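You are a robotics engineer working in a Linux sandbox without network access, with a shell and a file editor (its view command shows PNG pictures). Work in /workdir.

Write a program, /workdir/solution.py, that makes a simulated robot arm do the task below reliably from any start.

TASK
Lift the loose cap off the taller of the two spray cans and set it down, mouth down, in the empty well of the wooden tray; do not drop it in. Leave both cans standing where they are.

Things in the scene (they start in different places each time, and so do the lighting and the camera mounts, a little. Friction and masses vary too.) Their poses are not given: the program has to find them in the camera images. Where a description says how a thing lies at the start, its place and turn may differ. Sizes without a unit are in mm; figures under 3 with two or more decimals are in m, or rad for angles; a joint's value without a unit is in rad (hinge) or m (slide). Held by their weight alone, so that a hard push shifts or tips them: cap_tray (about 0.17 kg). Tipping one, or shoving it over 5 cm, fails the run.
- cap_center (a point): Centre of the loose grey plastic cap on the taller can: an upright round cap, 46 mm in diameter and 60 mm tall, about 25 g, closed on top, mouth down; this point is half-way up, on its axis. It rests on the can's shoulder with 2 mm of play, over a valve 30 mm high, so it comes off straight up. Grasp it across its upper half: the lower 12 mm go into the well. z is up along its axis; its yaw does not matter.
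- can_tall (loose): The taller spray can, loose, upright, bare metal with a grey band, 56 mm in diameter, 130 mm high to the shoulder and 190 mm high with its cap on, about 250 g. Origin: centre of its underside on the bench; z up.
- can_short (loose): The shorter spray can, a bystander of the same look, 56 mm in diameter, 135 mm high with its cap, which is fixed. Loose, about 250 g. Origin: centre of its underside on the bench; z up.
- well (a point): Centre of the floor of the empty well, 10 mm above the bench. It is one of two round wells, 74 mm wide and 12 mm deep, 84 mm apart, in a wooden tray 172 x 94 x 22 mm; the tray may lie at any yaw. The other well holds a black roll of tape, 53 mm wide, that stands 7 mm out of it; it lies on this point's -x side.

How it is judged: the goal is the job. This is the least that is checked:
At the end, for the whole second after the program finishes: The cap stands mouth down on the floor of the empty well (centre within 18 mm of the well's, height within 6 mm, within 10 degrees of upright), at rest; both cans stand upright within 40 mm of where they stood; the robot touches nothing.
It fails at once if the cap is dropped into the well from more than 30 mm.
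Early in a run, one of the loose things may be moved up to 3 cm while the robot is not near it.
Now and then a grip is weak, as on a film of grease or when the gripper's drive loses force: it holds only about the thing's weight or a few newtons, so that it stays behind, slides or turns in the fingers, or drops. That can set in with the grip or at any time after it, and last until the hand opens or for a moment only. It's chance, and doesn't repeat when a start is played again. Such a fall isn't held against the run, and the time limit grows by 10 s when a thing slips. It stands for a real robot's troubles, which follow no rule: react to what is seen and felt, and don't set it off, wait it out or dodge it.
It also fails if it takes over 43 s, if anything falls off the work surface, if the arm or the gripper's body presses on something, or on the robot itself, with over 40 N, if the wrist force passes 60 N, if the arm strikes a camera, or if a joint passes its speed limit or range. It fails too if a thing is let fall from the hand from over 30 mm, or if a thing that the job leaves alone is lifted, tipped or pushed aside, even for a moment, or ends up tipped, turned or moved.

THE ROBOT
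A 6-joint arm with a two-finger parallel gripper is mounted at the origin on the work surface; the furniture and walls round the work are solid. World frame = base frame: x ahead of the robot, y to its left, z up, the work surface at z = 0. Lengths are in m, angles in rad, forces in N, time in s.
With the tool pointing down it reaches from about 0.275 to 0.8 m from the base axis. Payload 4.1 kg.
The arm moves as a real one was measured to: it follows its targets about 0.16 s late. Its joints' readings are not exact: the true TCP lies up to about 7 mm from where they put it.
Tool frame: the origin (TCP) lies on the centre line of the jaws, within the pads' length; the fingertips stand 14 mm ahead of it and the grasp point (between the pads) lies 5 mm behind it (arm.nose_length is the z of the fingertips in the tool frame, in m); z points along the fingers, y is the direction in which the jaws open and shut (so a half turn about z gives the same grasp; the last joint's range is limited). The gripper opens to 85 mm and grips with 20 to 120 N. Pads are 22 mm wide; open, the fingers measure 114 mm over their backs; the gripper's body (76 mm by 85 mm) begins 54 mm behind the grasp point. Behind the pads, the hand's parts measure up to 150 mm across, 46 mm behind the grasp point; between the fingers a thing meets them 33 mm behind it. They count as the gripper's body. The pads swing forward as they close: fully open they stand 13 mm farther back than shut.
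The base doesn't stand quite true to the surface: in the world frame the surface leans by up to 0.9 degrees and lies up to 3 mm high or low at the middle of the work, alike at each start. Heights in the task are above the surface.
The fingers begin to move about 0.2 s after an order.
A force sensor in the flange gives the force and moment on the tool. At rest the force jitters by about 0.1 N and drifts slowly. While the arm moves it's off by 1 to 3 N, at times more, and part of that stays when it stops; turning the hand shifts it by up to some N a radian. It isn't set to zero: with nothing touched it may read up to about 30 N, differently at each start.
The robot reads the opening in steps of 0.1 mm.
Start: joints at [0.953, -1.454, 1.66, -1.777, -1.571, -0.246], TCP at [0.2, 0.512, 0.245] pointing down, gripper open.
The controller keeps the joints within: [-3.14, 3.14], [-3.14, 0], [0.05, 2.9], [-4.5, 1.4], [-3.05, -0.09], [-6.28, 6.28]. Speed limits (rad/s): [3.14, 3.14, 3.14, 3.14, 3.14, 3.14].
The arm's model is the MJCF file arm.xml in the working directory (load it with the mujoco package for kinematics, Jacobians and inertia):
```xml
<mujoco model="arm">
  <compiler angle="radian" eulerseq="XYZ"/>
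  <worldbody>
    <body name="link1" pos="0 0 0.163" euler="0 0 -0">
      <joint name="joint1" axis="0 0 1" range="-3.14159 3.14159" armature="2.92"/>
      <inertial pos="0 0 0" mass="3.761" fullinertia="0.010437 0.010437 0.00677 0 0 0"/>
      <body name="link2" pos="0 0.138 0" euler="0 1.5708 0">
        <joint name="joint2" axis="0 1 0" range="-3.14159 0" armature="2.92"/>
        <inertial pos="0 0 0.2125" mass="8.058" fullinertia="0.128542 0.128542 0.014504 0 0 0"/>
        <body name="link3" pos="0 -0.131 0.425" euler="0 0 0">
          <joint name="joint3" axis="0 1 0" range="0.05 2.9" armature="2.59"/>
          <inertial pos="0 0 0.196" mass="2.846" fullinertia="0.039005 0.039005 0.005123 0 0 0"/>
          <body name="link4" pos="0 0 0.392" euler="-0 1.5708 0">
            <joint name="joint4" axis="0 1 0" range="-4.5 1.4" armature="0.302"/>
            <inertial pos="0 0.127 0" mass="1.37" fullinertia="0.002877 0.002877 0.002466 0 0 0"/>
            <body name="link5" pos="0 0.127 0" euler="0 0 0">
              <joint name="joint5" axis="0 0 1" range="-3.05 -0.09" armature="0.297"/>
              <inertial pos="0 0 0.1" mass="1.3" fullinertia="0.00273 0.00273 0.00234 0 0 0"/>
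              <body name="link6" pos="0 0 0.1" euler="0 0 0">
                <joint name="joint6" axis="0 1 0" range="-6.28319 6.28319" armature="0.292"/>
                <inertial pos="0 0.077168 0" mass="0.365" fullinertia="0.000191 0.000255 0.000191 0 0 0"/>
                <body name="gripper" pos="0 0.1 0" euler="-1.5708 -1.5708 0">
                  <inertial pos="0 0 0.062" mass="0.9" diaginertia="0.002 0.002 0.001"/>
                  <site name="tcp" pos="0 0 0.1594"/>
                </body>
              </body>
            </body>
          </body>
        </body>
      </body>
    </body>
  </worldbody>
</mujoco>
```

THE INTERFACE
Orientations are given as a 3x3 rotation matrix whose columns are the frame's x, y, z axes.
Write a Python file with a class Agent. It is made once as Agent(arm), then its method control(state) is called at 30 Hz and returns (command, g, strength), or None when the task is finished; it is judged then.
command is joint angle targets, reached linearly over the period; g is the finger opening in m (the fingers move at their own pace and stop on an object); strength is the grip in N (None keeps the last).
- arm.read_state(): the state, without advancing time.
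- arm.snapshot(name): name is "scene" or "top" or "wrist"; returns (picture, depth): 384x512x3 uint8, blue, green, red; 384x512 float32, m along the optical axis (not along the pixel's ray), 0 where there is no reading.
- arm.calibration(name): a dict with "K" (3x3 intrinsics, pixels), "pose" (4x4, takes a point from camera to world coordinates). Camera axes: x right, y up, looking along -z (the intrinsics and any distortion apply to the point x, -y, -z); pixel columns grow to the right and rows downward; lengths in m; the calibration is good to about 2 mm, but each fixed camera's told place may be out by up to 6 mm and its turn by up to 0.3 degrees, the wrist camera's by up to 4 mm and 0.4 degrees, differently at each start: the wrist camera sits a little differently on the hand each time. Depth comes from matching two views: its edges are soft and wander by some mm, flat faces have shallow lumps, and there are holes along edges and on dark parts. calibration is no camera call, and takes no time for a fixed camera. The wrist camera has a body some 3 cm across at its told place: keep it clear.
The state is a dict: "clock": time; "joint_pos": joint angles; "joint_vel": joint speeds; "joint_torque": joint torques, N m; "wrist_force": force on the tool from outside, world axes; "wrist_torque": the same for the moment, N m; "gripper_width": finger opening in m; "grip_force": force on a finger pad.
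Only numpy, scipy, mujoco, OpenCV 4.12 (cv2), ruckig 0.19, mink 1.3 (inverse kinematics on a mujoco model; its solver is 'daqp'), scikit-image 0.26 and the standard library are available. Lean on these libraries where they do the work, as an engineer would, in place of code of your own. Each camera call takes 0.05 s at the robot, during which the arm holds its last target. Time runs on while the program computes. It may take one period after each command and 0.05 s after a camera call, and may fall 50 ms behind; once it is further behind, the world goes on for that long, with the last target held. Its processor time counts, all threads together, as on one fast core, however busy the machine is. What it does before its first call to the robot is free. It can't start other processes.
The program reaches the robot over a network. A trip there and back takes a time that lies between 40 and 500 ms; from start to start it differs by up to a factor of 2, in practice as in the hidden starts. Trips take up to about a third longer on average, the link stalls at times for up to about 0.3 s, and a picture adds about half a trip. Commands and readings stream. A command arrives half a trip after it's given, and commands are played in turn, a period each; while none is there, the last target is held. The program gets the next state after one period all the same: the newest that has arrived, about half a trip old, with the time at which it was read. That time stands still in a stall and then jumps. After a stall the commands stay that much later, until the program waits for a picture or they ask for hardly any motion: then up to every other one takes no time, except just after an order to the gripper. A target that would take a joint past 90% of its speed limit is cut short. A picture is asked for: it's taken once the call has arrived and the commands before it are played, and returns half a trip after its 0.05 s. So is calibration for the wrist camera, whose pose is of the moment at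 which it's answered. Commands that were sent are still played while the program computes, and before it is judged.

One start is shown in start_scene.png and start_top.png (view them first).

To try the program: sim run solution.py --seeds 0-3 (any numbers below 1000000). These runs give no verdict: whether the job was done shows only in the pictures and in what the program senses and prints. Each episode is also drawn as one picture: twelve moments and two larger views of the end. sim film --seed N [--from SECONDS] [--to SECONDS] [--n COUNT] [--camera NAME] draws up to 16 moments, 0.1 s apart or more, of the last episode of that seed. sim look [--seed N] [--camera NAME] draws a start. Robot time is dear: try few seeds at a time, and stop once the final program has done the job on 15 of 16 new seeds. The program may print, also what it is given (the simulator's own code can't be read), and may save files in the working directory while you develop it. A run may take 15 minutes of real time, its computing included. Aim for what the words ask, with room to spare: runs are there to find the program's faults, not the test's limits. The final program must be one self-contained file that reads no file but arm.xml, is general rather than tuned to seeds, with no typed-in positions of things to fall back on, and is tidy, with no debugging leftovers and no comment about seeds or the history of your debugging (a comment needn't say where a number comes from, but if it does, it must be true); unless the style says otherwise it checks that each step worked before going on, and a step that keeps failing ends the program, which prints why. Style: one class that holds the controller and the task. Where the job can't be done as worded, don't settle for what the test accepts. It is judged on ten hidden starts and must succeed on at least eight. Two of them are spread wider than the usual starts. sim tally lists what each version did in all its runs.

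View /workdir/start_scene.png

View /workdir/start_top.png

```bash
cd /workdir; ls -la; sim --help; sim run --help; sim film --help; sim look --help; nproc
```

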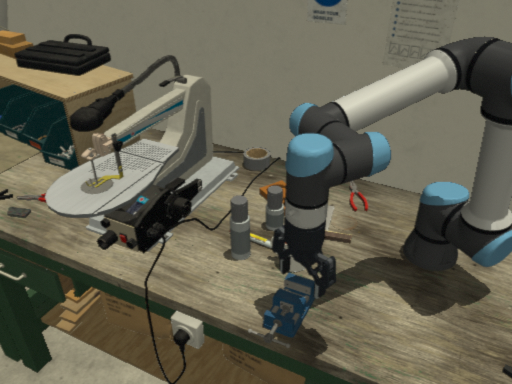

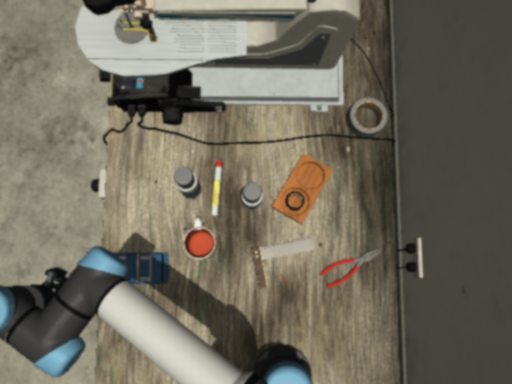

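```text
total 520
drwxr-xr-x  3 agent agent   4096 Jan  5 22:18 .
drwxr-xr-x 23 root  root    4096 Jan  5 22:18 ..
-rw-r--r--  1 agent agent   1908 Jan  1  1970 arm.xml
drwxr-xr-x  2 agent agent   4096 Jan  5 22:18 pics
-rw-r--r--  1 agent agent 288898 Jan  1  1970 start_scene.png
-rw-r--r--  1 agent agent 222697 Jan  1  1970 start_top.png
usage: sim [-h] {run,look,film,tally} ...

positional arguments:
  {run,look,film,tally}

options:
  -h, --help            show this help message and exit
usage: sim run [-h] [--seeds SEEDS] [--film] program

positional arguments:
  program

options:
  -h, --help     show this help message and exit
  --seeds SEEDS
  --film
usage: sim film [-h] [--seed SEED] [--from START] [--to STOP] [--n N]
                [--camera CAMERA]

options:
  -h, --help       show this help message and exit
  --seed SEED
  --from START
  --to STOP
  --n N
  --camera CAMERA
usage: sim look [-h] [--seed SEED] [--camera CAMERA]

options:
  -h, --help       show this help message and exit
  --seed SEED
  --camera CAMERA
4
```

```bash
cd /workdir; for s in 1 2 3 4 5 6; do sim look --seed $s --camera top; done; sim look --seed 1 --camera wrist; sim look --seed 1; ls pics
```

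```text
picture: /workdir/pics/look_1.png
picture: /workdir/pics/look_2.png
picture: /workdir/pics/look_3.png
picture: /workdir/pics/look_4.png
picture: /workdir/pics/look_5.png
picture: /workdir/pics/look_6.png
picture: /workdir/pics/look_7.png
picture: /workdir/pics/look_8.png
look_1.png
look_2.png
look_3.png
look_4.png
look_5.png
look_6.png
look_7.png
look_8.png
```

```bash
cd /workdir; python3 -c "
import cv2,numpy as np
I=[cv2.imread(f'pics/look_{i}.png') for i in range(1,9)];print([i.shape for i in I])
I=[cv2.resize(i,(512,384)) for i in I]+[np.zeros((384,512,3),np.uint8)]
cv2.imwrite('m.png',np.vstack([np.hstack(I[i:i+3]) for i in (0,3,6)]))"
```

View /workdir/m.png

```text
[(384, 512, 3), (384, 512, 3), (384, 512, 3), (384, 512, 3), (384, 512, 3), (384, 512, 3), (384, 512, 3), (384, 512, 3)]
```

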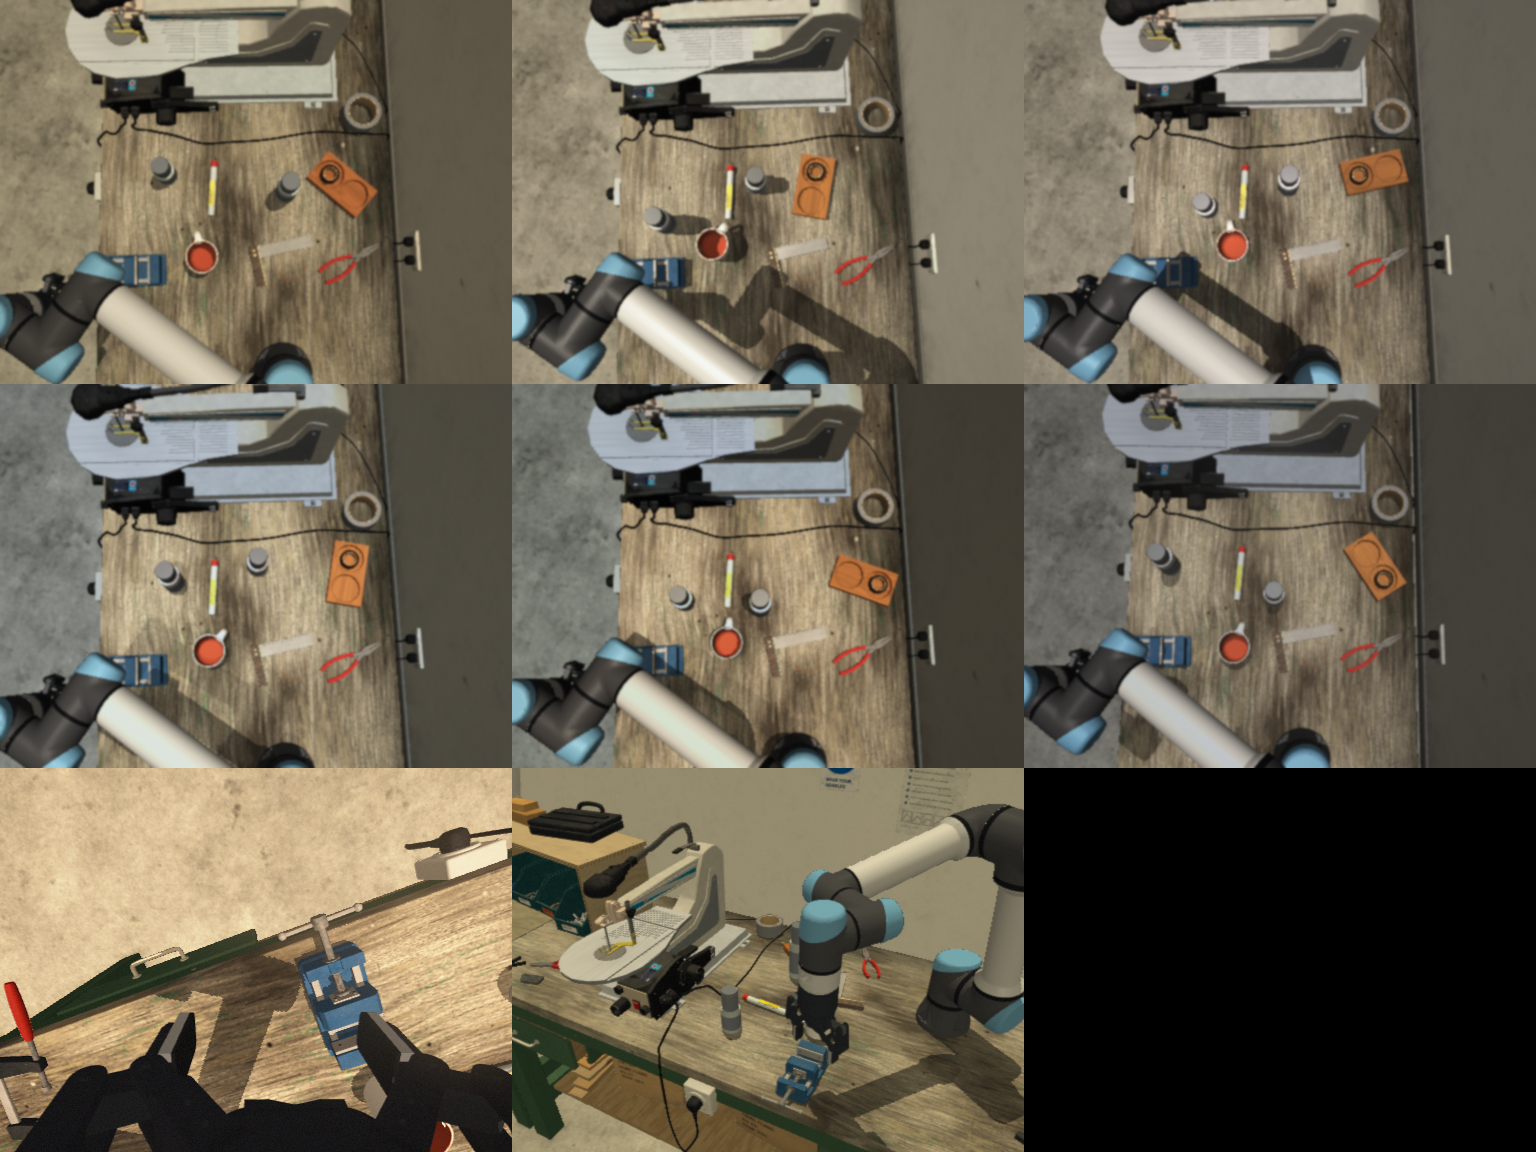

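```bash
cd /workdir; mkdir -p d; cat > probe.py <<'E'
import numpy as np, pickle, time
class Agent:
    def __init__(s,arm): s.arm=arm
    def control(s,st):
        a=s.arm; out={'st':st}
        print(st)
        for n in ('top','scene','wrist'):
            out[n]=(a.snapshot(n),); print(a.read_state()['clock']); out[n]+=(a.calibration(n),); print(n,out[n][1],a.read_state()['clock'])
        print(a.nose_length, [x for x in dir(a) if not x.startswith('_')])
        pickle.dump(out,open(f'd/p{time.time():.2f}.pkl','wb'))
        return None
E
sim run probe.py --seeds 1-2; ls d
```

```text
seed 1: ran (1.97 s)
  peaks (forces smoothed over 0.04 s; joint_speed as a share of its limit): {'wrist_N': 0.02, 'joint_speed': 0.0}
  printed:
    {'clock': 0.0, 'joint_pos': array([ 0.952896, -1.4535  ,  1.659996, -1.777296, -1.5708  , -0.246096]), 'joint_vel': array([-0.00032975,  0.00044595, -0.00201426,  0.00020253,  0.00216121,
            0.00133012]), 'joint_torque': array([-2.61926195e-01, -2.80284539e+01, -2.26414655e+01, -2.54672237e+00,
            1.97358253e-02,  3.41773301e-02]), 'wrist_force': array([  1.49496189, -10.92392858,  -4.77459841]), 'wrist_torque': array([-0.10900015,  0.04737937, -0.12544816]), 'grip_force': 0.0, 'gripper_width': 0.085384}
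    0.15
    top {'K': array([[517.08514808,   0.        , 249.18458895],
           [  0.        , 517.08514808, 194.75884079],
           [  0.        ,   0.        ,   1.        ]]), 'pose': array([[-1.91058128e-02,  9.90060185e-01, -1.39340584e-01,
             2.67234709e-01],
           [-9.99814563e-01, -1.92551938e-02,  2.76080102e-04,
             8.66177386e-02],
           [-2.40969403e-03,  1.39320020e-01,  9.90244478e-01,
             1.41006451e+00],
           [ 0.00000000e+00,  0.00000000e+00,  0.00000000e+00,
             1.00000000e+00]])} 0.15
    0.325
    scene {'K': array([[480.10022573,   0.        , 263.76439008],
           [  0.        , 480.10022573, 195.42630205],
           [  0.        ,   0.        ,   1.        ]]), 'pose': array([[-8.90507969e-01,  2.55892830e-01, -3.76184019e-01,
            -4.89375102e-02],
           [-4.54967296e-01, -4.99836791e-01,  7.36999282e-01,
             1.16991585e+00],
           [ 5.62219161e-04,  8.27455160e-01,  5.61531515e-01,
             9.18231430e-01],
           [ 0.00000000e+00,  0.00000000e+00,  0.00000000e+00,
             1.00000000e+00]])} 0.325
    0.5333
    wrist {'K': array([[276.26446764,   0.        , 251.76267893],
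           [  0.        , 276.26446764, 192.41876268],
           [  0.        ,   0.        ,   1.        ]]), 'pose': array([[ 9.31790921e-01,  3.47350772e-01,  1.05418788e-01,
             2.13010201e-01],
           [-3.62994559e-01,  8.90994964e-01,  2.72695662e-01,
             5.88865797e-01],
           [ 7.93439145e-04, -2.92361788e-01,  9.56307459e-01,
             3.74154788e-01],
           [ 0.00000000e+00,  0.00000000e+00,  0.00000000e+00,
             1.00000000e+00]])} 0.625
    0.014 ['IKError', 'calibration', 'nose_length', 'read_state', 'snapshot']
seed 2: ran (1.78 s)
  peaks (forces smoothed over 0.04 s; joint_speed as a share of its limit): {'wrist_N': 0.02, 'joint_speed': 0.0}
  printed:
    {'clock': 0.0, 'joint_pos': array([ 0.952908, -1.4535  ,  1.659996, -1.777296, -1.5708  , -0.246096]), 'joint_vel': array([-0.00056993, -0.00075656,  0.00085522,  0.0009776 ,  0.00122797,
           -0.00176662]), 'joint_torque': array([-2.69757611e-01, -2.80608237e+01, -2.26610757e+01, -2.55290796e+00,
           -1.75114570e-02, -2.64717971e-02]), 'wrist_force': array([ -0.45597899,  -3.84297135, -15.95849411]), 'wrist_torque': array([ 0.13836318,  0.21777561, -0.05484695]), 'grip_force': 0.0, 'gripper_width': 0.085384}
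    0.1167
    top {'K': array([[517.08514808,   0.        , 249.18458895],
           [  0.        , 517.08514808, 194.75884079],
           [  0.        ,   0.        ,   1.        ]]), 'pose': array([[-0.02916166,  0.98681605, -0.15919698,  0.25375893],
           [-0.9994781 , -0.03100088, -0.00908138,  0.07890764],
           [-0.0138969 ,  0.15884907,  0.98720507,  1.43900331],
           [ 0.        ,  0.        ,  0.        ,  1.        ]])} 0.1167
    0.2583
    scene {'K': array([[480.10022573,   0.        , 263.76439008],
           [  0.        , 480.10022573, 195.42630205],
           [  0.        ,   0.        ,   1.        ]]), 'pose': array([[-0.89356265,  0.25811113, -0.36732062, -0.0697216 ],
           [-0.44888437, -0.50097292,  0.739952  ,  1.15119282],
           [ 0.00697217,  0.82607795,  0.56351274,  0.92421604],
           [ 0.        ,  0.        ,  0.        ,  1.        ]])} 0.2583
    0.4
    wrist {'K': array([[276.26446764,   0.        , 251.76267893],
           [  0.        , 276.26446764, 192.41876268],
           [  0.        ,   0.        ,   1.        ]]), 'pose': array([[ 9.31790866e-01,  3.47350949e-01,  1.05418694e-01,
             2.13004483e-01],
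           [-3.62994701e-01,  8.90994964e-01,  2.72695475e-01,
             5.88868687e-01],
           [ 7.93506962e-04, -2.92361580e-01,  9.56307522e-01,
             3.74151630e-01],
           [ 0.00000000e+00,  0.00000000e+00,  0.00000000e+00,
             1.00000000e+00]])} 0.45
    0.014 ['IKError', 'calibration', 'nose_length', 'read_state', 'snapshot']
2 run
p1799187717.12.pkl
p1799187717.31.pkl
```

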